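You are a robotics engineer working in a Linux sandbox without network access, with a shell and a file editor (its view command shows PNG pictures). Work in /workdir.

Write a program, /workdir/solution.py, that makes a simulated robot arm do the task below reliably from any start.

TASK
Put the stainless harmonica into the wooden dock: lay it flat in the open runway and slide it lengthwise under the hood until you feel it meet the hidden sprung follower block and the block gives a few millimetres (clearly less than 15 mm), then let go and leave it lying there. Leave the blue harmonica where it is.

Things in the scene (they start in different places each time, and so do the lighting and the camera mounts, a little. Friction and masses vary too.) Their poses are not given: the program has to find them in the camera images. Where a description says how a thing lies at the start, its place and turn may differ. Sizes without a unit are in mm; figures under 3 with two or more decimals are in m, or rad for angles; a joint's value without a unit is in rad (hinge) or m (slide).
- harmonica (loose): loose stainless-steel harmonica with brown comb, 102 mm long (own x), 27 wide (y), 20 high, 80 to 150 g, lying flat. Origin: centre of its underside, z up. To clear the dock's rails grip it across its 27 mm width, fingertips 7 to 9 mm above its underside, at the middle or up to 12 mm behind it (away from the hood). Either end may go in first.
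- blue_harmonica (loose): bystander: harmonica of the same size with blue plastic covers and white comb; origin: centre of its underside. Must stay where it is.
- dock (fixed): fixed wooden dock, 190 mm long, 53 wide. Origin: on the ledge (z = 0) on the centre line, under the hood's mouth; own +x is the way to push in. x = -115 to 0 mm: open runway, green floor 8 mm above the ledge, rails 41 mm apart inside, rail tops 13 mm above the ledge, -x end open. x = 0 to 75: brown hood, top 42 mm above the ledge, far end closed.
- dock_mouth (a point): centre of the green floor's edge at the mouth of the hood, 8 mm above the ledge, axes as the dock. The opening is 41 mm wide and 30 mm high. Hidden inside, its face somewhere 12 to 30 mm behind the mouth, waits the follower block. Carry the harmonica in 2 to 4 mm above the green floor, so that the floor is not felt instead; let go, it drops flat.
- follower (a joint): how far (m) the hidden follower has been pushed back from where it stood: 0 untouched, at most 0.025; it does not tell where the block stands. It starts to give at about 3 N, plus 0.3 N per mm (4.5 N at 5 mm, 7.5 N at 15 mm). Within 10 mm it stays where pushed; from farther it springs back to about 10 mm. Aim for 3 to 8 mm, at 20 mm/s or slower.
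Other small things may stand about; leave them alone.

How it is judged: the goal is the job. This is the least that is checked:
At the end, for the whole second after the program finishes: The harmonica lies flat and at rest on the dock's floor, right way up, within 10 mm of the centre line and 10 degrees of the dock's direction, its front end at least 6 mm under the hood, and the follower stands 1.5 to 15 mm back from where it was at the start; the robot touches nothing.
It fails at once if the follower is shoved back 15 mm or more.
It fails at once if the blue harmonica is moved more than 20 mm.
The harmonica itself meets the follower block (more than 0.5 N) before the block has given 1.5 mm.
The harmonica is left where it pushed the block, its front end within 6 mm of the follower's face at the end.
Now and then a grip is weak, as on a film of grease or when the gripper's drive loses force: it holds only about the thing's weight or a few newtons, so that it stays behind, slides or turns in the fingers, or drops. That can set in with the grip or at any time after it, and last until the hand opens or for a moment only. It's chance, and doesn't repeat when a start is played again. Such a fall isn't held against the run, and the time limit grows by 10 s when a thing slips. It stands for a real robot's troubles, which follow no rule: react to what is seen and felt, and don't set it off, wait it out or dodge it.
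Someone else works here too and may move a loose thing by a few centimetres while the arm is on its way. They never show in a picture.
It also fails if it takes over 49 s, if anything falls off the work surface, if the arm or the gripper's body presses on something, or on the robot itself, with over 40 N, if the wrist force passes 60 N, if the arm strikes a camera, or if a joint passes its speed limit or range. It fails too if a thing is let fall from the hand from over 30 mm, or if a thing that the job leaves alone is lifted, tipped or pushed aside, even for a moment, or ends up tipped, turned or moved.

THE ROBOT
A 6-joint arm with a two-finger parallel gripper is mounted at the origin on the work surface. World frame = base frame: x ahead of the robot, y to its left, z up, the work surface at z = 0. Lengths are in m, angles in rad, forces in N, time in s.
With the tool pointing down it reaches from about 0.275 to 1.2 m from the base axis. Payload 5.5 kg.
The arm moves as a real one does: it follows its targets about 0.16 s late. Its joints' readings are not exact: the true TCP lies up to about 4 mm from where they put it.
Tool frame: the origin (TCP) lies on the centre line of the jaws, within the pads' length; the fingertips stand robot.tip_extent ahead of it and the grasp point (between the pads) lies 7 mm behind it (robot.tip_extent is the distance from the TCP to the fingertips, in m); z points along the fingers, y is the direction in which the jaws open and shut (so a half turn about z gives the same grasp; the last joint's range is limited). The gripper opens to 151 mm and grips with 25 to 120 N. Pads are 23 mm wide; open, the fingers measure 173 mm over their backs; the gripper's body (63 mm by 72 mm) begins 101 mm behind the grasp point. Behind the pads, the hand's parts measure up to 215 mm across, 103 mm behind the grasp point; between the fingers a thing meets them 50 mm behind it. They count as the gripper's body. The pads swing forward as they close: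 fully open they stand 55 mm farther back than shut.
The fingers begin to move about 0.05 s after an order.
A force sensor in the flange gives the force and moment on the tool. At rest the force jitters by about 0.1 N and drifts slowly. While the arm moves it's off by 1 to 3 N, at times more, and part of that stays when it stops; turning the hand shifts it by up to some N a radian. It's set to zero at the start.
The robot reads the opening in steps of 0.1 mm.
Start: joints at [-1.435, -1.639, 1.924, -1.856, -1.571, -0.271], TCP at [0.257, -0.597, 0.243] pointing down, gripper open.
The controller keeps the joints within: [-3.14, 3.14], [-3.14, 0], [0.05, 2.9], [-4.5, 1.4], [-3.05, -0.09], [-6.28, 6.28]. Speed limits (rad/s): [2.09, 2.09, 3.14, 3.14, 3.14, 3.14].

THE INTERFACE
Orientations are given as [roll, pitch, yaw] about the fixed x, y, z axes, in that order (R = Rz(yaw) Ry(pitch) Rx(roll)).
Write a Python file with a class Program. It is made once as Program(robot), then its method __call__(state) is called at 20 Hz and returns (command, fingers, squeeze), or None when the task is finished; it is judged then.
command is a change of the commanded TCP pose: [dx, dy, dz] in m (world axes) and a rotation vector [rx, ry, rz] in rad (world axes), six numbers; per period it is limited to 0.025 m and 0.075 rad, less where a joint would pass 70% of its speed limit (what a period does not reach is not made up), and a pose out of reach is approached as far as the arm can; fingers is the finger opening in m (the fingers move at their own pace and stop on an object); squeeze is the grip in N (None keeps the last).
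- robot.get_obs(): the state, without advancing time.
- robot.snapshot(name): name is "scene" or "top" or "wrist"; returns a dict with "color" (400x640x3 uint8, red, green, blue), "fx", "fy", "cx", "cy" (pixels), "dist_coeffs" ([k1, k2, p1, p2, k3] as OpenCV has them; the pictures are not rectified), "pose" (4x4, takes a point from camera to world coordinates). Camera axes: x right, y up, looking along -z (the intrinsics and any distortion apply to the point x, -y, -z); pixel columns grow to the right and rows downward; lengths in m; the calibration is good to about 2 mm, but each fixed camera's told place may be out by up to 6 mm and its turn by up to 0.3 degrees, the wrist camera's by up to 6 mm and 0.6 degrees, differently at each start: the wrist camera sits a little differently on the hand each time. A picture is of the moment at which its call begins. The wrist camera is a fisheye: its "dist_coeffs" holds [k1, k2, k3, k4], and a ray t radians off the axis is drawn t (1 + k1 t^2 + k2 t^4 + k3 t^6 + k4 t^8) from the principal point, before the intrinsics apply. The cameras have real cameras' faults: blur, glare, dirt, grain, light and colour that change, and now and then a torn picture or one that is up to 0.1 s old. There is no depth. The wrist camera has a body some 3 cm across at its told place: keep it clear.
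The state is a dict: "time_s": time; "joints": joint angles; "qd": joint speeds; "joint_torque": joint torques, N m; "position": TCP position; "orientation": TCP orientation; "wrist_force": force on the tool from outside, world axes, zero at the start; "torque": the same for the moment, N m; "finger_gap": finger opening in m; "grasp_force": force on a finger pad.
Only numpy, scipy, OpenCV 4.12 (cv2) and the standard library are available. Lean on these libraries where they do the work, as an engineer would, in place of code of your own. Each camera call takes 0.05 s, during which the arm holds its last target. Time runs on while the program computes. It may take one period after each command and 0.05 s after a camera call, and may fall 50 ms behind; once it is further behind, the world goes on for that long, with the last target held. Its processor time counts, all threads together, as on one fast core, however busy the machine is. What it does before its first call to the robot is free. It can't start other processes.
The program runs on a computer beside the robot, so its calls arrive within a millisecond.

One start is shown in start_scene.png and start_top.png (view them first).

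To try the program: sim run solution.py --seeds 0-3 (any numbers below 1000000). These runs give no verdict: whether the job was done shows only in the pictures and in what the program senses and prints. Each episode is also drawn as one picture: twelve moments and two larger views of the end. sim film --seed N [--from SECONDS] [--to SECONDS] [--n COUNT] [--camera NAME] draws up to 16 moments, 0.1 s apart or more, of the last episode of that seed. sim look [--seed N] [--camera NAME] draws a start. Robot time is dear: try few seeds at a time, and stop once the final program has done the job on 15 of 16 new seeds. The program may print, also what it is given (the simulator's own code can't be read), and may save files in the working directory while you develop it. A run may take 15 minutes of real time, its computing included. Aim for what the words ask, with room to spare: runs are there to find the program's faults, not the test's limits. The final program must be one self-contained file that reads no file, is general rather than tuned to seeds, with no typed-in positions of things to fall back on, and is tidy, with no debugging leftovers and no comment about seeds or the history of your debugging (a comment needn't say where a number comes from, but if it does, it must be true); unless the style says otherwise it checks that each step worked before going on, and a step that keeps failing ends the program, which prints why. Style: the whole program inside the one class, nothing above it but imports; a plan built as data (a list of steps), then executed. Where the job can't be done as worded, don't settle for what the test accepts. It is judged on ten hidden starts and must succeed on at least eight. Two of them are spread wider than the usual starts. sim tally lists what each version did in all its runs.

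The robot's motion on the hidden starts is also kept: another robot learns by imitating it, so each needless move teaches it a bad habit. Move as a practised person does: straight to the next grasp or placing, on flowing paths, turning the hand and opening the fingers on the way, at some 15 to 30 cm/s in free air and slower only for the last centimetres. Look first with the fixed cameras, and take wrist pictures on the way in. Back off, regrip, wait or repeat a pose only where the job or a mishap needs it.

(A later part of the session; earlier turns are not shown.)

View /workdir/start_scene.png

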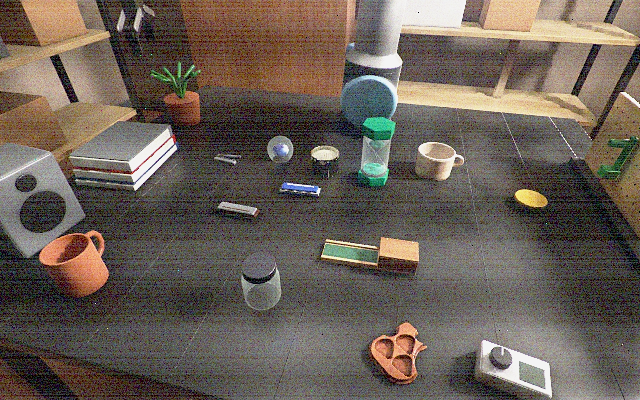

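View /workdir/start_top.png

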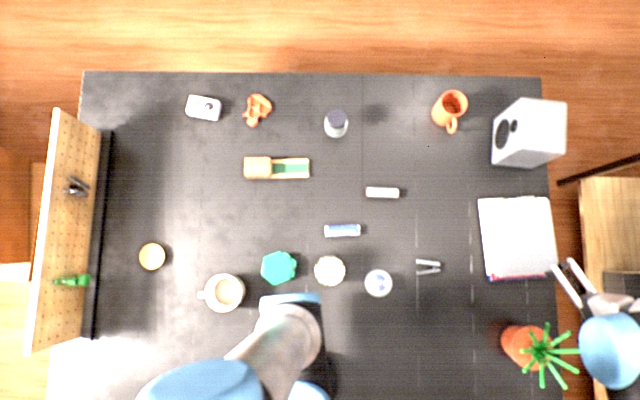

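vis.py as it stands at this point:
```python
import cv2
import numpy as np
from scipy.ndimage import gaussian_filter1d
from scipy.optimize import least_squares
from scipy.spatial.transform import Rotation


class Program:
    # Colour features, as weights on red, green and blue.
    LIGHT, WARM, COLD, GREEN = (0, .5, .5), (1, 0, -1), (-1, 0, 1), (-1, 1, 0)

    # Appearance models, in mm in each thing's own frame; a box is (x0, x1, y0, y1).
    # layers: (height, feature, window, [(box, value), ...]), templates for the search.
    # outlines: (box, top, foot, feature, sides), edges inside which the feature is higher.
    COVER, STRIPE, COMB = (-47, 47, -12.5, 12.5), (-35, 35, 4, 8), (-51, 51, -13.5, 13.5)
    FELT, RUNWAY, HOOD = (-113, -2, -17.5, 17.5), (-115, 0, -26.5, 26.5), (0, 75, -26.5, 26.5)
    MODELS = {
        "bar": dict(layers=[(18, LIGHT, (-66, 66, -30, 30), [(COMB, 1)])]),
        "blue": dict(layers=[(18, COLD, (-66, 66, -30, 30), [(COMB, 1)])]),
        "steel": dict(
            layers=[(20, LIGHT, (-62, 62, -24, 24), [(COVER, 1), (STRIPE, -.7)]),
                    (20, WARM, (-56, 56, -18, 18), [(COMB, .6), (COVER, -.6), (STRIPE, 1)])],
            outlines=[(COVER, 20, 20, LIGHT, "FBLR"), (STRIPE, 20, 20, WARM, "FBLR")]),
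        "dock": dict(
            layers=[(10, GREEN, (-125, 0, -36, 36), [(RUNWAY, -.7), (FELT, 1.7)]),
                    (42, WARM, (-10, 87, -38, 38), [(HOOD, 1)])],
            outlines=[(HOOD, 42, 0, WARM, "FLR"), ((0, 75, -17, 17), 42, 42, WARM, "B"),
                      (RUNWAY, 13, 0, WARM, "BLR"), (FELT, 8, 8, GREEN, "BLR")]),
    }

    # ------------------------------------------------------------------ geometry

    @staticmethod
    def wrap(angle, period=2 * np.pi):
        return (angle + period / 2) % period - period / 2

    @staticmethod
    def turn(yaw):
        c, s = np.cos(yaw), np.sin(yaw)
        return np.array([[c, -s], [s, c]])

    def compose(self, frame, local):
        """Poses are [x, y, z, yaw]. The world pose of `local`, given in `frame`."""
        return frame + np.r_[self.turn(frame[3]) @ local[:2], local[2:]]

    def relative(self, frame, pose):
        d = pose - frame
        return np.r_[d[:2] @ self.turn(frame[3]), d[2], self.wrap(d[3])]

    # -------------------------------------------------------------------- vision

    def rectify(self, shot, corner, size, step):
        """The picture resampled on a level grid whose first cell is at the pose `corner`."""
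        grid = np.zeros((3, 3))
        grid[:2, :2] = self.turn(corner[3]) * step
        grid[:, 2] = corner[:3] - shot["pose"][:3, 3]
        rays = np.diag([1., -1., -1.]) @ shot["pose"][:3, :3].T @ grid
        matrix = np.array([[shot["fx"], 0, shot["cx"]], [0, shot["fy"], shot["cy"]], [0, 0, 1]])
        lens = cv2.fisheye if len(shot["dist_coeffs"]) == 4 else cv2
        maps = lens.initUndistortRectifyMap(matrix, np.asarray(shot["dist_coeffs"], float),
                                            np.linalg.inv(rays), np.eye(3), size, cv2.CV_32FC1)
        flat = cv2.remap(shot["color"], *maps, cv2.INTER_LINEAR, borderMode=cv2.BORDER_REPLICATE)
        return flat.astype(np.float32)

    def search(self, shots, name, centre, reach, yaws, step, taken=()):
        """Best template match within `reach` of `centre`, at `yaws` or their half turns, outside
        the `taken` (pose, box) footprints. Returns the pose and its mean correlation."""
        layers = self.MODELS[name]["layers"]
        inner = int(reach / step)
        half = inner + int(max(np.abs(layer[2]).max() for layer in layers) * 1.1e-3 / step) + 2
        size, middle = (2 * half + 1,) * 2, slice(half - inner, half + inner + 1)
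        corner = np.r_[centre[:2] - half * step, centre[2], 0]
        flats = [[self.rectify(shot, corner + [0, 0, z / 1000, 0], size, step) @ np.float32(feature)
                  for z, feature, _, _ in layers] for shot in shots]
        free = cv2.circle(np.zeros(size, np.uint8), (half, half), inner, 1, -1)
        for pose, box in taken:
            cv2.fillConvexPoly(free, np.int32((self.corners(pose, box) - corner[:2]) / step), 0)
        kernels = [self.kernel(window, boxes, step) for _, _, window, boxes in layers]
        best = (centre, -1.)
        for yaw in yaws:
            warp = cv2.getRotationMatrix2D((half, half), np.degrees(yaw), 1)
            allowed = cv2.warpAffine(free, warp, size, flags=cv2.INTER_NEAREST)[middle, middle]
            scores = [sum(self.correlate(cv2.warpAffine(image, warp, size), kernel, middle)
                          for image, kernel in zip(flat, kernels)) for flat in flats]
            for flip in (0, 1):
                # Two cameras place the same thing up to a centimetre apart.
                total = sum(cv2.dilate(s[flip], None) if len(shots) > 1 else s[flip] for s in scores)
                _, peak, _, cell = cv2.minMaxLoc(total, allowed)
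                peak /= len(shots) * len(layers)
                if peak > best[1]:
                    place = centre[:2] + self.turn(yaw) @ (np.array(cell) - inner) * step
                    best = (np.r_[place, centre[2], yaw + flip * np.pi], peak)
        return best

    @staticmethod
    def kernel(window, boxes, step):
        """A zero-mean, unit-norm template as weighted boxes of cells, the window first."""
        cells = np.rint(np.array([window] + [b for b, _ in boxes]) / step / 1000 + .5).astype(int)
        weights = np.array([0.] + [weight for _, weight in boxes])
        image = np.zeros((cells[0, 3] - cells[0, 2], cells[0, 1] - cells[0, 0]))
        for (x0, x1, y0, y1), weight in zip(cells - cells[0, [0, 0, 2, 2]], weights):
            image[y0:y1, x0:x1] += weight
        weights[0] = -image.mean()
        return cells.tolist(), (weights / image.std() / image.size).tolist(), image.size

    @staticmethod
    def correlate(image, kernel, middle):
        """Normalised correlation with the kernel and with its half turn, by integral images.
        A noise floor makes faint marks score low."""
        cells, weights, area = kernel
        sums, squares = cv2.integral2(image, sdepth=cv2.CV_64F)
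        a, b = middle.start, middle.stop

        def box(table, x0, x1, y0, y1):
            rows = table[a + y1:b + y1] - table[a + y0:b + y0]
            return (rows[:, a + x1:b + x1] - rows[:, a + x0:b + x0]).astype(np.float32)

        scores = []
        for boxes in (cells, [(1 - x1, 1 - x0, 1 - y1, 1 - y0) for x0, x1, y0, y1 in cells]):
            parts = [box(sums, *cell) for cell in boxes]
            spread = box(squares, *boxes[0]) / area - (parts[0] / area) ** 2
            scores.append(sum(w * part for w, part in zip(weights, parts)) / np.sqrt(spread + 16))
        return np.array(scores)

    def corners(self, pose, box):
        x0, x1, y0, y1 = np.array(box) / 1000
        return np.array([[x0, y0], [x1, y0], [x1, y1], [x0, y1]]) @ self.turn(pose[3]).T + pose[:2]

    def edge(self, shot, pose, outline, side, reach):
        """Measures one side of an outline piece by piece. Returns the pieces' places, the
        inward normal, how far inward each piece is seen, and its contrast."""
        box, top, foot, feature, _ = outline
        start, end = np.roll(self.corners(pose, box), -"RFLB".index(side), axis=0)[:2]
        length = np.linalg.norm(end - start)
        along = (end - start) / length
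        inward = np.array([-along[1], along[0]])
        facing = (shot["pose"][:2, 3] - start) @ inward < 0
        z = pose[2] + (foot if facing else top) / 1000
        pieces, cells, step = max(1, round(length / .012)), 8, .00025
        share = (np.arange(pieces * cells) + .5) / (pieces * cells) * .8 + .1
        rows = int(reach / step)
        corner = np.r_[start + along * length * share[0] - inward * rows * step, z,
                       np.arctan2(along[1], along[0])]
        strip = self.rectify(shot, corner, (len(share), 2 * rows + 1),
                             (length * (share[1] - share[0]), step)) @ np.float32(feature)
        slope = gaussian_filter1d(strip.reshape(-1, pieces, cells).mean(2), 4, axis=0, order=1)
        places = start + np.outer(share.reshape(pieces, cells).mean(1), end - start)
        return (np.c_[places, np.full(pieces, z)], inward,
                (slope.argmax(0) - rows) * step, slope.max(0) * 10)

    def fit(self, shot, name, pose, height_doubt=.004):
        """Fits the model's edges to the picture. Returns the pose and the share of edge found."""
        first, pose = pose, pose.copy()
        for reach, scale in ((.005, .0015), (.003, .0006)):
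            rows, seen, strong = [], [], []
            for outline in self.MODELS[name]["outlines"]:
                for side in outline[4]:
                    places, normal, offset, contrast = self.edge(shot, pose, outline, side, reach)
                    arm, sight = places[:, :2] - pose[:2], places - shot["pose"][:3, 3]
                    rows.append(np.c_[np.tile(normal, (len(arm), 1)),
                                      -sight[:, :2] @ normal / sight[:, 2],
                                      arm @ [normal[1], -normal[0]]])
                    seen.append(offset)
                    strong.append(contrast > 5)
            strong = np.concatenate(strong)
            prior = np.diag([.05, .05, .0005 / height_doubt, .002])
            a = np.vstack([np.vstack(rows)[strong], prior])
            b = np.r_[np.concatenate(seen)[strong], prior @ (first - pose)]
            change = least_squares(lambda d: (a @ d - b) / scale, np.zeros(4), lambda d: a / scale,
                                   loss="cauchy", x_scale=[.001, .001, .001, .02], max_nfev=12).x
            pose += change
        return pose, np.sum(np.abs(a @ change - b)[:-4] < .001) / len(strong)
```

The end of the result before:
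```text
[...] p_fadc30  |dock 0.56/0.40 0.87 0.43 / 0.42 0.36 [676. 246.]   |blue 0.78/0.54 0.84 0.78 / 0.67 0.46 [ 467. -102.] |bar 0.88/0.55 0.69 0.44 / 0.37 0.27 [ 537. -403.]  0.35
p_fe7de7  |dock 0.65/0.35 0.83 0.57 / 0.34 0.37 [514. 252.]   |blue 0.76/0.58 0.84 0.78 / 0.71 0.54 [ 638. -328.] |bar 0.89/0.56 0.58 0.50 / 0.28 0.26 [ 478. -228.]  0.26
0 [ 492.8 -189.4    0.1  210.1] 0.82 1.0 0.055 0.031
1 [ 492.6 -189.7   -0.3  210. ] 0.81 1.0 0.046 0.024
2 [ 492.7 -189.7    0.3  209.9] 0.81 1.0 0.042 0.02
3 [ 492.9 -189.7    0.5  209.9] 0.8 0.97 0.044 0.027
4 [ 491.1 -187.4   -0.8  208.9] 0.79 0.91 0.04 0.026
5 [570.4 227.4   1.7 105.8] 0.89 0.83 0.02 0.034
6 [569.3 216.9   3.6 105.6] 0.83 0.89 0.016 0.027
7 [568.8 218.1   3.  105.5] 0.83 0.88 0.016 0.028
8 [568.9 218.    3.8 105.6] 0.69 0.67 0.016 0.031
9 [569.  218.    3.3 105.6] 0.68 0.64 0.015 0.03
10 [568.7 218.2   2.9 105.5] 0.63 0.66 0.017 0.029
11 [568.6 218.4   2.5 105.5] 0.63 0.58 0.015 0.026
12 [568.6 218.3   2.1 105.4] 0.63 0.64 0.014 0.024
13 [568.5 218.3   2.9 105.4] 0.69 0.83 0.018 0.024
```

```bash
cd /workdir; cat > build.py <<'EOF'
v=open('vis.py').read()
geo=v[v.index("    # ------------------------------------------------------------------ geometry"):]
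models=v[v.index("    # Colour features"):v.index("    # ------------------------------------------------------------------ geometry")]
models=models.replace('''        "blue": dict(layers=[(18, COLD, (-66, 66, -30, 30), [(COMB, 1)])]),''','''        "blue": dict(layers=[(18, COLD, (-66, 66, -30, 30), [(COMB, 1)]),
                             (18, (0, 0, 1), (-66, 66, -30, 30), [(COMB, 1)])]),''').replace("[(box, value), ...]","[(box, weight), ...]")
head='''from collections import Counter, deque

import cv2
import numpy as np
from scipy.ndimage import gaussian_filter1d
from scipy.optimize import least_squares


class Program:
    """Slides the steel harmonica under the dock's hood until the hidden follower gives.

    The fixed cameras find things roughly. The wrist camera, kept on the hood's side of the hand,
    guides the grasp, watches the harmonica for slips and measures it against the dock, so that
    the camera's mounting error cancels. The follower is felt by the moment at the wrist.
    Poses are [x, y, z, yaw] with the tool pointing down; units are m, rad, N and s unless stated.
    """

'''
body='''    LEVEL, UP, ALL = np.array([1, 1, 0, 1]), np.array([0, 0, 1, 0]), np.ones(4)
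    HALF_LENGTH, FLOOR, RAIL = .051, .008, .013
    TIP_HEIGHT, GRIP_BEHIND = .008, .007     # fingertips above the underside, behind the middle
    SQUEEZE, EMPTY_GAP = 40, .016
    HOVER, LOOK_HEIGHT = .075, .13           # TCP heights
    CLEARANCE = .003                         # of the harmonica above the dock's floor
    ENTRY, DEEPEST = -.014, .036             # its front end past the mouth: on arrival, at most
    CREEP, GIVE, TOUCH = .015, .0055, 1.5    # pushing speed, distance and contact force
    LEVER = .39                              # wrist moment per newton at the fingertips
    SLIP = .0017                             # shift in the fingers that counts as a slip

    def __init__(self, robot):
        cv2.setNumThreads(1)
        self.robot = robot
        # A step returns None, or why it failed; then `mend` runs and the plan resumes.
        self.plan = [
            dict(do=self.survey, mend=None, resume=self.survey, tries=4),
            dict(do=self.reach, mend=self.look_again, resume=self.reach, tries=4),
            dict(do=self.grip, mend=self.put_down, resume=self.reach, tries=4),
            dict(do=self.carry, mend=self.put_down, resume=self.reach, tries=5),
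            dict(do=self.push, mend=self.put_down, resume=self.reach, tries=4),
            dict(do=self.release, mend=None, resume=self.reach, tries=2),
        ]
        self.script = self.execute()
        self.state = self.commanded = self.goal = None
        self.strokes = []                    # overlapping moves under way
        self.clock = self.last_look = 0.
        self.wrenches = deque(maxlen=5)
        self.fingers = None
        self.steel = self.blue = self.dock = None
        self.held = self.grasp = self.marks = self.support = None
        self.side_error = 0.                 # the wrist camera's, across the jaws
        self.doubts = 0                      # pictures in a row that showed a slip
        self.started = False                 # whether the follower has begun to give

    def __call__(self, state):
        if self.state is None:
            self.state, self.fingers = state, state["finger_gap"]
            self.commanded = self.goal = self.hand()
        self.sense(state)
        self.wrenches.append(np.r_[state["wrist_force"], state["torque"]])
        if next(self.script, "over") == "over":
            return None
        step = self.target(self.clock + .05) - self.commanded
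        x, y = self.commanded[:2]
        swing = (x * step[1] - y * step[0]) / (x * x + y * y)
        # Stay within what one period can do, the base and the last joint included.
        step /= max(1, np.linalg.norm(step[:3]) / .024, abs(step[3]) / .072,
                    abs(swing) / .066, abs(step[3] - swing) / .1)
        self.commanded = self.commanded + step
        return [*step[:3], 0., 0., step[3]], self.fingers, self.SQUEEZE

    def execute(self):
        failures, index = Counter(), 0
        while index < len(self.plan):
            step = self.plan[index]
            trouble = yield from step["do"]()
            if trouble is None:
                index += 1
                continue
            failures[index] += 1
            print(f"{self.state['time_s']:.1f} s, {step['do'].__name__}: {trouble}")
            if step["mend"]:
                yield from step["mend"]()
            if failures[index] >= step["tries"]:
                print(f"Giving up: {step['do'].__name__} keeps failing ({trouble}).")
                return
            index = [other["do"] for other in self.plan].index(step["resume"])

    # --------------------------------------------------------------------- steps

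    def survey(self):
        """Finds the dock and both harmonicas with the fixed cameras."""
        shots = self.fixed_shots()
        dock = self.locate(shots, "dock", "dock", .48, [])
        if dock is None:
            yield
            return "the dock is not to be seen"
        taken = [(dock, (-125, 85, -36, 36))]
        blue = self.locate(shots, "blue", "blue", .55, taken)
        steel = blue if blue is None else self.locate(shots, "bar", "steel", .42,
                                                      taken + [(blue, (-60, 60, -25, 25))])
        if steel is None:
            yield
            return "the two harmonicas are not both to be seen"
        # Unwind the dock's heading about the one the hand gets by swinging the base alone.
        easy = self.goal[3] + np.arctan2(dock[1], dock[0]) - np.arctan2(self.goal[1], self.goal[0])
        dock[3] = easy + self.wrap(dock[3] - easy)
        self.dock, self.blue, self.steel = dock, blue, steel

    def reach(self):
        """Brings the open fingers down astride the harmonica, following it in wrist pictures."""
        grasp = self.plan_grasp()
        off = self.relative(self.goal, grasp)
        if self.goal[2] < self.HOVER - .02 and abs(off[0]) < .04 and abs(off[1]) + abs(off[3]) * .012 < .007:
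            self.move(grasp)
            yield from self.settle(.001)
            return None
        hover = [0, 0, self.HOVER, 0]
        rising = self.goal[2] < self.HOVER - .005
        time = self.move(grasp, self.LEVEL, delay=.4 * rising)
        if rising:
            self.move(hover, self.UP)
        else:
            self.move(hover, self.UP, max(.55 * time + .25, .7), delay=.45 * time)
        sightings, descending, rest, deadline = [], False, None, self.clock + time + 4
        while not (descending and self.arrived(.001)):
            yield
            left = self.relative(self.commanded, grasp)
            distance = np.hypot(*left[:2])
            if descending and self.load(rest)[2] > 10:
                self.halt(self.hand() + .003 * self.UP)
                return "the fingers met something on the way down"
            if not descending and self.clock > deadline:
                return "the harmonica is not where it was seen"
            if distance < .16 and self.hand()[2] > grasp[2] + .02 and self.look_due():
                seen = self.sight_steel(self.look(), .07)
                if seen is not None:
                    self.steel = self.merge(sightings, seen)
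                    if descending and len(sightings) == 1:
                        self.halt(self.hand())
                        self.move(hover, self.UP)
                        descending, deadline = False, self.clock + 3
                    grasp = self.plan_grasp()
                    self.steer(grasp)
                    left = self.relative(self.commanded, grasp)
            if (not descending and len(sightings) > 1
                    and np.hypot(*left[:2]) < .015 and abs(left[3]) < .12):
                self.move(grasp, self.UP, .85)
                descending, rest = True, self.tare()

    def grip(self):
        """Closes the fingers and measures how the harmonica sits in them."""
        self.fingers = self.EMPTY_GAP - .006
        deadline = self.clock + .8
        while self.state["grasp_force"] < .8 * self.SQUEEZE and self.clock < deadline:
            yield
        yield
        for _ in range(3):
            if self.state["finger_gap"] < self.EMPTY_GAP:
                return "the fingers closed on nothing"
            if self.grip_weak():
                return "the grip is weak"
            shot = self.look()
            seen = self.sight_steel(shot, .02)
            if seen is not None:
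                break
            yield
        else:
            return "the harmonica is not to be seen in the fingers"
        self.steel, self.grasp = seen, self.hand()
        self.held = self.relative(self.grasp, seen)
        self.held[3] = self.wrap(self.held[3], np.pi)
        if not -.002 < self.held[0] < .016 or abs(self.held[1]) > .012 or abs(self.held[3]) > .06:
            return "the harmonica sits badly in the fingers"
        self.side_error, self.doubts = self.held[1], 0
        self.marks = (shot, seen, self.end_marks(shot, seen))

    def carry(self):
        """Takes the harmonica low to the runway and down into it, lined up with the mouth."""
        seated = self.in_runway(self.steel)
        askew = not seated and (self.touches(self.steel, self.COMB, self.dock, self.RUNWAY)
                                or self.touches(self.steel, self.COMB, self.blue, self.COMB))
        if seated:
            depth = max(self.depth() - .004, self.ENTRY)
            time = self.move(self.in_dock(depth))
        else:
            depth = self.ENTRY - .03
            way = np.linspace(self.goal, self.in_dock(depth), 20)
            over_hood = any(self.touches(pose, (-60, 75, -35, 35), self.dock, self.HOOD) for pose in way)
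            lift = self.move(self.goal + (.06 if over_hood else .04) * self.UP)
            crowded = over_hood or self.crowded(self.steel)
            time = self.move(way[-1], self.LEVEL, delay=lift * (.75 if crowded else .35))
        sightings, lowering, slipped, rest = [], False, False, None
        deadline = self.clock + time + 3
        while not (lowering and self.arrived(.002)):
            yield
            if self.state["finger_gap"] < self.EMPTY_GAP:
                return "the harmonica fell from the fingers"
            self.steel = self.carried()
            if lowering and self.load(rest)[2] > 6:
                self.halt(self.hand())
                return "the harmonica touched down early"
            if not lowering and self.clock > deadline:
                return "the dock is not where it was seen"
            left = self.relative(self.commanded, self.in_dock(depth))
            if self.look_due():
                shot = self.look()
                self.watch(shot)
                seen = self.sight_dock(shot) if np.hypot(*left[:2]) < .13 and abs(left[3]) < .6 else None
                if seen is not None:
                    self.dock = self.merge(sightings, seen)
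                    self.steer(self.in_dock(depth))
                    left = self.relative(self.commanded, self.in_dock(depth))
            slipped = slipped or self.doubts > 1 or self.grip_weak()
            if slipped and (seated or np.hypot(*(self.commanded - self.grasp)[:2]) < .01
                            or not self.crowded(self.carried(self.commanded))):
                return "the harmonica slipped"
            if not lowering and len(sightings) > 1 and np.hypot(*left[:2]) < .02 and abs(left[3]) < .1:
                depth = max(depth, self.ENTRY)
                self.move(self.in_dock(depth), self.LEVEL, .3 if seated else .7)
                if not (slipped or askew):
                    self.move(self.in_dock(depth), self.UP, .3 if seated else .9)
                lowering, rest = True, self.tare()
            elif lowering and slipped and self.hand()[2] < self.in_dock(depth)[2] + .02:
                break
        if slipped or askew:
            return "the harmonica slipped" if slipped else "the harmonica was picked up askew"

    def push(self):
        """Slides the harmonica in until it meets the follower, and a few millimetres more."""
        rest = self.tare()
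        start = self.depth(self.goal)
        if start < 0:
            self.move(self.in_dock(start * .15), duration=.6)
            start *= .15
        self.move(self.in_dock(self.DEEPEST), duration=(self.DEEPEST - start) / self.CREEP, steady=True)
        while self.resistance(rest) < self.TOUCH:
            yield
            if self.state["finger_gap"] < self.EMPTY_GAP or self.grip_weak() or self.doubts > 1:
                return "the harmonica slipped"
            if self.load(rest)[2] > 6:
                return "the harmonica drags on the floor"
            if self.arrived(.0005):
                return "no follower was felt"
            if self.look_due(.3) and self.resistance(rest) < self.TOUCH:
                self.watch(self.look())
        met = self.depth()
        if met < .007:
            self.halt(self.hand())
            return "the harmonica caught on the mouth"
        give = self.GIVE * (.6 if self.started else 1)
        self.halt(self.commanded)
        self.move(self.in_dock(met + give), steady=True,
                  duration=max(.05, (met + give - self.depth(self.goal)) / self.CREEP))
        before = self.watch(self.look())
        while not self.arrived(.0006):
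            yield
            self.started = self.started or self.resistance(rest) > 3.2
            if self.resistance(rest) > 9:
                self.halt(self.hand())
                return "the harmonica met something hard"
        for _ in range(3):
            slid = self.watch(self.look())
            moved = self.depth() - met + min(slid - min(before, 0), 0)
            if moved > give - .0025 and self.resistance(rest) > 2.8:
                print(f"Follower met {met * 1000:.0f} mm in and pushed {moved * 1000:.1f} mm, "
                      f"at {self.resistance(rest):.1f} N.")
                self.steel = self.compose(self.carried(), np.array([slid, 0, 0, 0]))
                return None
            yield
        return "the harmonica slipped before the follower had given enough"

    def release(self):
        """Lets go, lifts the hand clear and checks that the harmonica stayed."""
        left_at = self.relative(self.dock, self.steel)[0]
        yield from self.open_fingers(.044)
        self.move(self.goal + .06 * self.UP)
        yield from self.settle(.01)
        for _ in range(4):
            seen = self.sight_steel(self.look(), .03)
            if seen is not None:
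                self.steel = seen
                if self.in_runway(seen) and self.relative(self.dock, seen)[0] > left_at - .005:
                    print("The harmonica lies in the dock.")
                    yield from self.settle(.001)
                    return None
            yield
        if seen is not None:
            return "the harmonica did not stay where it was left"
        print("Let go in the dock, but the pictures were too poor to confirm it.")

    # ------------------------------------------------------------------ recovery

    def put_down(self):
        """Sets down what is still in the fingers, lets go and finds the harmonica again."""
        self.halt(self.commanded)
        if self.state["finger_gap"] > self.EMPTY_GAP:
            ground = self.goal.copy()
            ground[2] = self.support_at(self.steel) + self.TIP_HEIGHT + self.robot.tip_extent
            if self.goal[2] > ground[2] + .006:
                yield from self.settle(.005)
                rest = self.tare()
                if self.goal[2] > ground[2] + .018:
                    self.move(ground + .018 * self.UP)
                self.move(ground + .002 * self.UP, duration=.8, delay=self.time_left() * .6, steady=True)
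                while not self.arrived(.001) and self.state["finger_gap"] > self.EMPTY_GAP:
                    yield
                    if self.load(rest)[2] > 5:
                        self.halt(self.hand())
                        break
        yield from self.open_fingers(.048)
        yield from self.settle(.002)
        seen = self.sight_steel(self.look(), .07)
        if seen is None:
            yield from self.look_again()
        else:
            self.steel = seen

    def look_again(self):
        """Rises above where the harmonica was last, and searches more widely."""
        self.halt(self.commanded)
        rise = self.move([0, 0, self.LOOK_HEIGHT, 0], self.UP)
        self.move(np.r_[self.steel[:2] - self.turn(self.goal[3])[:, 0] * .03, 0, self.goal[3]],
                  self.LEVEL, delay=rise / 2)
        yield from self.settle(.003)
        seen = self.sight_steel(self.look(), .18)
        if seen is None:
            taken = [(self.dock, (-125, 85, -36, 36)), (self.blue, (-60, 60, -25, 25))]
            seen = self.locate(self.fixed_shots()[:1], "bar", "steel", .48, taken)
        if seen is not None:
            self.steel = seen

    # ------------------------------------------------------- grasp and dock poses

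    def plan_grasp(self):
        """The hand's pose for gripping the harmonica; also sets an opening that has room."""
        ahead = self.goal[3] + self.wrap(self.steel[3] - self.goal[3], np.pi)
        yaw = min(ahead + np.pi * np.array([-1, 0, 1]),
                  key=lambda a: abs(a - self.commanded[3]) + .8 * abs(self.dock[3] - a))
        self.support = self.support_at(self.steel)
        pose = self.compose(np.r_[self.steel[:2], self.support + self.TIP_HEIGHT, yaw],
                            np.array([-self.GRIP_BEHIND, -self.side_error, 0, 0]))
        for opening in (56, 48, 42):
            span = (-15, 15, -opening / 2 - 17, opening / 2 + 17)
            if not self.touches(pose, span, self.blue, self.COMB):
                break
        if self.touches(pose, span, self.dock, self.RUNWAY):
            opening, pose[2] = min(opening, 48), max(pose[2], self.RAIL + .0035)
        self.fingers = opening / 1000
        return pose + self.robot.tip_extent * self.UP

    def in_dock(self, depth):
        """The hand's pose that carries the harmonica's front end `depth` past the mouth."""
        pose = self.compose(self.dock, np.array([depth - self.HALF_LENGTH, 0, 0, -self.held[3]]))
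        pose[:2] -= self.turn(pose[3]) @ self.held[:2]
        pose[2] = self.grasp[2] - self.support + self.FLOOR + self.CLEARANCE
        return pose

    def carried(self, hand=None):
        return self.compose(self.hand() if hand is None else hand, self.held)

    def depth(self, hand=None):
        return self.relative(self.dock, self.carried(hand))[0] + self.HALF_LENGTH

    def in_runway(self, pose):
        x, y, _, yaw = self.relative(self.dock, pose)
        return -.108 < x < 0 and abs(y) + abs(self.wrap(yaw, np.pi)) * .05 < .009

    def support_at(self, pose):
        """The height of what a harmonica at `pose` rests on."""
        middle = (-2, 2, -2, 2)
        if self.in_runway(pose):
            return self.FLOOR
        if self.touches(pose, middle, self.dock, self.RUNWAY):
            return self.RAIL - .002
        return .02 if self.touches(pose, middle, self.blue, self.COMB) else 0.

    def crowded(self, pose):
        """Whether a harmonica at `pose` is close to the blue one or to the dock."""
        room = (-66, 66, -40, 40)
        return (self.touches(pose, room, self.blue, self.COMB)
                or self.touches(pose, room, self.dock, (-115, 75, -27, 27)))

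    def touches(self, pose, box, other_pose, other_box):
        return cv2.intersectConvexConvex(np.float32(self.corners(pose, box) * 1000),
                                         np.float32(self.corners(other_pose, other_box) * 1000))[0] > 0

    # -------------------------------------------------------------------- motion

    def move(self, pose, axes=ALL, duration=None, delay=0., steady=False):
        """Adds a stroke that takes `axes` of the goal to `pose`. Strokes overlap, so the path
        flows. Returns the time until this one ends."""
        change = (np.asarray(pose) - self.goal) * axes
        if duration is None:
            distance = np.linalg.norm(change[:3])
            duration = max(.3, np.sqrt(7 * distance), distance / .2, abs(change[3]) / .9)
        self.goal = self.goal + change
        self.strokes.append((self.clock + delay, duration, change, steady))
        return delay + duration

    def steer(self, pose):
        """Blends a sideways correction into the moves under way."""
        change = pose - self.goal
        needed = max(.3, np.sqrt(7 * np.hypot(*change[:2])), abs(change[3]) / .9)
        self.move(pose, self.LEVEL, max(needed, min(self.time_left() - .2, .5)))

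    def halt(self, pose):
        self.goal, self.strokes = pose.copy(), []

    def target(self, time):
        self.strokes = [s for s in self.strokes if s[0] + s[1] > time]
        pose = self.goal.copy()
        for start, duration, change, steady in self.strokes:
            u = max(0., (time - start) / duration)
            pose -= change * (1 - (u if steady else u * u * (3 - 2 * u)))
        return pose

    def time_left(self):
        return max([0.] + [start + duration - self.clock for start, duration, _, _ in self.strokes])

    def arrived(self, tolerance):
        """Whether the hand is at its goal, or has come to rest as near as it will get."""
        error = self.relative(self.goal, self.hand())
        if np.linalg.norm(error * [1, 1, 1, .05]) < tolerance:
            return True
        return (not self.strokes and self.clock - self.moved_at > .5)

    def settle(self, tolerance):
        while not self.arrived(tolerance):
            yield

    def open_fingers(self, opening):
        self.fingers = opening
        deadline = self.clock + .8
        while self.state["finger_gap"] < opening - .005 and self.clock < deadline:
            yield

    # ------------------------------------------------------------------- sensing

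    def sense(self, state):
        # The clock of the moves skips pauses for computing.
        self.clock += min(state["time_s"] - self.state["time_s"], .05)
        self.state = state

    def hand(self):
        yaw = self.state["orientation"][2]
        if self.commanded is not None:
            yaw = self.commanded[3] + self.wrap(yaw - self.commanded[3])
        return np.r_[self.state["position"], yaw]

    def tare(self):
        return np.median(self.wrenches, axis=0)

    def load(self, rest):
        return np.r_[self.state["wrist_force"], self.state["torque"]] - rest

    def resistance(self, rest):
        """The force against the push, from the wrist moment, which is steadier than the force."""
        return self.load(rest)[3:5] @ self.turn(self.dock[3])[:, 1] / self.LEVER

    def grip_weak(self):
        return self.state["grasp_force"] < .3 * self.SQUEEZE

    def look_due(self, interval=.2):
        return self.clock - self.last_look > (.04 if self.doubts == 1 else interval - .06)

    def look(self):
        shot = self.robot.snapshot("wrist")
        self.sense(self.robot.get_obs())
        self.last_look = self.clock
        return shot

    def fixed_shots(self):
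        shots = [self.robot.snapshot(name) for name in ("scene", "top")]
        return [dict(shot, color=cv2.GaussianBlur(shot["color"], (0, 0), .7)) for shot in shots]

    def locate(self, shots, rough, fine, least, taken):
        """Searches the whole work area by one model and confirms the find by another."""
        taken = list(taken)
        for _ in range(3):
            guess, _ = self.search(shots, rough, np.array([.55, 0, 0, 0]), .45,
                                   np.arange(12) * np.pi / 12, .006, taken)
            yaws = guess[3] + np.radians(np.arange(-12, 13, 4))
            pose, score = max((self.search([shot], fine, guess, .02, yaws, .002) for shot in shots),
                              key=lambda found: found[1])
            if score > least:
                return pose
            taken.append((guess, (-50, 50, -30, 30)))
        return None

    def sight_steel(self, shot, reach):
        """The harmonica's pose in a wrist picture, or None. Looks close to where it was first;
        also refreshes the blue one and the dock when they are near enough to matter."""
        if self.touches(self.steel, (-60, 60, -45, 45), self.dock, self.RUNWAY):
            dock = self.sight_dock(shot)
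            self.dock = self.dock if dock is None else dock
        if np.hypot(*(self.blue - self.steel)[:2]) < .16:
            blue, score = self.search([shot], "blue", self.blue, .06,
                                      self.blue[3] + np.arange(-3, 4) * .17, .004)
            if score > .7:
                self.blue = blue
        centre = self.steel.copy()
        support = self.support_at(centre)
        centre[2] = support + (self.dock[2] if support == self.FLOOR else 0)
        for radius, turns in ((.016, np.arange(-1, 2) * .08), (reach, np.arange(-9, 9) * np.pi / 18)):
            guess, score = self.search([shot], "steel", centre, radius, centre[3] + turns,
                                       .002 if radius < .1 else .003, [(self.blue, (-45, 45, -14, 14))])
            if score > .35:
                pose, found = self.fit(shot, "steel", guess, .001 if support == self.FLOOR else .004)
                if found > .55:
                    return pose
        return None

    def sight_dock(self, shot):
        guess, score = self.search([shot], "dock", self.dock, .024,
                                   self.dock[3] + np.arange(-2, 3) * .05, .002)
        if score < .4 or abs(guess[3] - self.dock[3]) > 1:
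            return None
        pose, found = self.fit(shot, "dock", guess)
        return pose if found > .4 else None

    def merge(self, sightings, pose):
        """The median of the latest sightings; one that disagrees starts the list afresh."""
        if sightings:
            change = pose - sightings[-1]
            if np.hypot(*change[:2]) > .006 or abs(change[3]) > .06:
                sightings.clear()
        sightings.append(pose)
        return np.median(sightings[-3:], axis=0)

    def end_marks(self, shot, pose):
        """(offset, contrast) of the cover's and the stripe's ends, for the rear and the front."""
        ends = "BF" if np.cos(pose[3] - self.grasp[3]) > 0 else "FB"
        outlines = [((-47, 47, -6, 6), 20, 20, (0, 0, 1), ""), (self.STRIPE, 20, 20, self.WARM, "")]
        return np.array([[np.ravel(self.edge(shot, pose, outline, side, .009)[2:])
                          for outline in outlines] for side in ends])

    def watch(self, shot):
        """Compares the held harmonica with the picture taken at the grip, counts pictures that
        show a slip, and returns how far its rear end has shifted forward."""
        first, pose, before = self.marks
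        now = self.end_marks(dict(first, color=shot["color"]), pose)
        usable = (np.abs(before[..., 0]) < .0015) & (before[..., 1] > 4)
        usable[1] &= self.depth() < -.006
        shifts = [min((now - before)[end, usable[end], 0], key=abs, default=0.) for end in (0, 1)]
        self.doubts = self.doubts + 1 if np.abs(shifts).max() > self.SLIP else 0
        return shifts[0]

'''
body=body.replace("self.clock = self.last_look = 0.","self.clock = self.last_look = self.moved_at = 0.").replace("        self.commanded = self.commanded + step\n","        self.commanded = self.commanded + step\n        if np.abs(step).max() > 1e-6:\n            self.moved_at = self.clock\n").replace("return (not self.strokes and self.clock - self.moved_at > .5)","return not self.strokes and self.clock - self.moved_at > .5")
open('solution.py','w').write(head+models+body+geo)
EOF
python3 build.py
cat > tail_dev.py <<'E'


import pickle, time, hashlib
Base = Program
class Program(Base):
    def __init__(s, robot):
        super().__init__(robot); s.L=[]; s.P=[]; s.E=[]; s.k=None; s.hook()
    def hook(s): pass
    def ev(s,*a): s.E.append((round(s.state['time_s'],2),)+a)
    def fixed_shots(s):
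        r=super().fixed_shots()
        if s.k is None: s.k=hashlib.md5(r[0]['pose'].tobytes()).hexdigest()[:6]; print('log',s.k)
        return r
    def look(s):
        r=super().look(); s.P.append((s.state['time_s'],r)); return r
    def fit(s,shot,name,pose,*a):
        r=super().fit(shot,name,pose,*a); s.ev('fit',name,(r[0]*[1e3,1e3,1e3,57.3]).round(1),round(r[1],2),'score',s.sc,'hand',(s.hand()*[1e3,1e3,1e3,57.3]).round(0)); return r
    def search(s,*a,**k):
        r=super().search(*a,**k); s.sc=round(r[1],2); return r
    def watch(s,shot):
        r=super().watch(shot); f,p,b=s.marks; n=s.end_marks(dict(f,color=shot['color']),p)
        s.ev('watch',((n-b)[...,0]*1e3).ravel().round(1),n[...,1].ravel().round(0),s.doubts,'depth',round(s.depth()*1e3)); return r
    def save(s):
        pickle.dump((s.L,s.P,s.E),open(f'd/r_{s.k}.pk','wb'))
    def __call__(s,st):
        r=super().__call__(st); s.L.append((st,s.commanded.copy(),s.dock))
        if r is None or np.linalg.norm(st['wrist_force'])>45:
            if s.held is not None: print('held',(s.held*[1e3,1e3,1e3,57.3]).round(1),'t',st['time_s'])
            s.save()
        return r
E
cat > ev.py <<'E'
import pickle,sys,numpy as np,cv2
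np.set_printoptions(suppress=True,linewidth=200)
L,P,E=pickle.load(open(f'd/r_{sys.argv[1]}.pk','rb'))
t0,t1=(map(float,sys.argv[2:4]) if len(sys.argv)>3 else (0,99))
for e in E:
    if t0<=e[0]<=t1: print(*e)
if len(sys.argv)>4:
  for s,c,d in L:
    if t0<=s['time_s']<=t1: print(round(s['time_s'],2),(s['position']*1e3).round(1),(c*1e3).round(1),s['wrist_force'].round(1),s['torque'].round(2),s['finger_gap'],round(s['grasp_force'],1))
P=[p for p in P if t0<=p[0]<=t1];P=[P[i] for i in np.unique(np.linspace(0,len(P)-1,18).astype(int))]
im=[cv2.putText(p[1]['color'][20:320,160:460].copy(),'%.2f'%p[0],(3,15),0,.5,(255,255,0)) for p in P];im+=[im[0]*0]*(-len(im)%6)
cv2.imwrite('a.png',np.vstack([np.hstack(im[i:i+6]) for i in range(0,len(im),6)])[...,::-1])
E
cat solution.py tail_dev.py > dev.py; sim run dev.py --seeds 0-3
```

```text
seed 0: ran (21.87 s, 0.07 s of it while the program computed)
  peaks (forces smoothed over 0.04 s; joint_speed as a share of its limit): {'wrist_N': 40.02, 'joint_speed': 0.27}
  printed:
    log 50f679
    Follower met 28 mm in and pushed 5.0 mm, at 4.6 N.
    10.9 s, release: the harmonica did not stay where it was left
    12.6 s, reach: the fingers met something on the way down
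    14.8 s, reach: the fingers met something on the way down
    17.1 s, reach: the fingers met something on the way down
    held [  7.1   0.2 -16.8  -0.3] t 17.2
    19.4 s, reach: the fingers met something on the way down
    held [  7.1   0.2 -16.8  -0.3] t 19.5
    held [  7.1   0.2 -16.8  -0.3] t 19.55
    Giving up: reach keeps failing (the fingers met something on the way down).
    held [  7.1   0.2 -16.8  -0.3] t 20.45
seed 1: stopped at 35.50 s: the program stopped with an error, or used up its computing time (35.5 s)
  peaks (forces smoothed over 0.04 s; joint_speed as a share of its limit): {'wrist_N': 12.83, 'joint_speed': 0.29}
  printed:
    Traceback (most recent call last):
      File "/workdir/dev.py", line 742, in __call__
        s.save()
        ~~~~~~^^
      File "/workdir/dev.py", line 737, in save
        pickle.dump((s.L,s.P,s.E),open(f'd/r_{s.k}.pk','wb'))
        ~~~~~~~~~~~^^^^^^^^^^^^^^^^^^^^^^^^^^^^^^^^^^^^^^^^^^
    OSError: [Errno 27] File too large
    log af2b29
    Follower met 18 mm in and pushed 5.0 mm, at 4.8 N.
    9.6 s, release: the harmonica did not stay where it was left
    11.9 s, grip: the harmonica is not to be seen in the fingers
    17.9 s, reach: the harmonica is not where it was seen
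    23.6 s, reach: the harmonica is not where it was seen
    28.9 s, reach: the harmonica is not where it was seen
    34.5 s, reach: the harmonica is not where it was seen
    Giving up: reach keeps failing (the harmonica is not where it was seen).
    held [  6.4   5.6 -20.   -0.2] t 35.35
seed 2: ran (11.65 s)
  peaks (forces smoothed over 0.04 s; joint_speed as a share of its limit): {'wrist_N': 10.25, 'joint_speed': 0.29}; upsets: ['harmonica was moved 19 mm at 2.2 s']
  printed:
    log 31f6d8
    Follower met 23 mm in and pushed 5.1 mm, at 4.7 N.
    Let go in the dock, but the pictures were too poor to confirm it.
    held [  6.5   0.3 -21.2  -0.1] t 10.35
seed 3: ran (11.5 s, 0.05 s of it while the program computed)
  peaks (forces smoothed over 0.04 s; joint_speed as a share of its limit): {'wrist_N': 12.42, 'joint_speed': 0.33}; upsets: ['harmonica was moved 25 mm at 1.6 s']
  printed:
    log 0f7f7d
    Follower met 13 mm in and pushed 5.0 mm, at 4.8 N.
    Let go in the dock, but the pictures were too poor to confirm it.
    held [  6.8   1.9 -19.7  -0.3] t 10.2
seed 0 drawn, picture: /workdir/pics/film_46_0.png
seed 1 drawn, picture: /workdir/pics/film_46_1.png
seed 2 drawn, picture: /workdir/pics/film_46_2.png
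seed 3 drawn, picture: /workdir/pics/film_46_3.png
4 run
```

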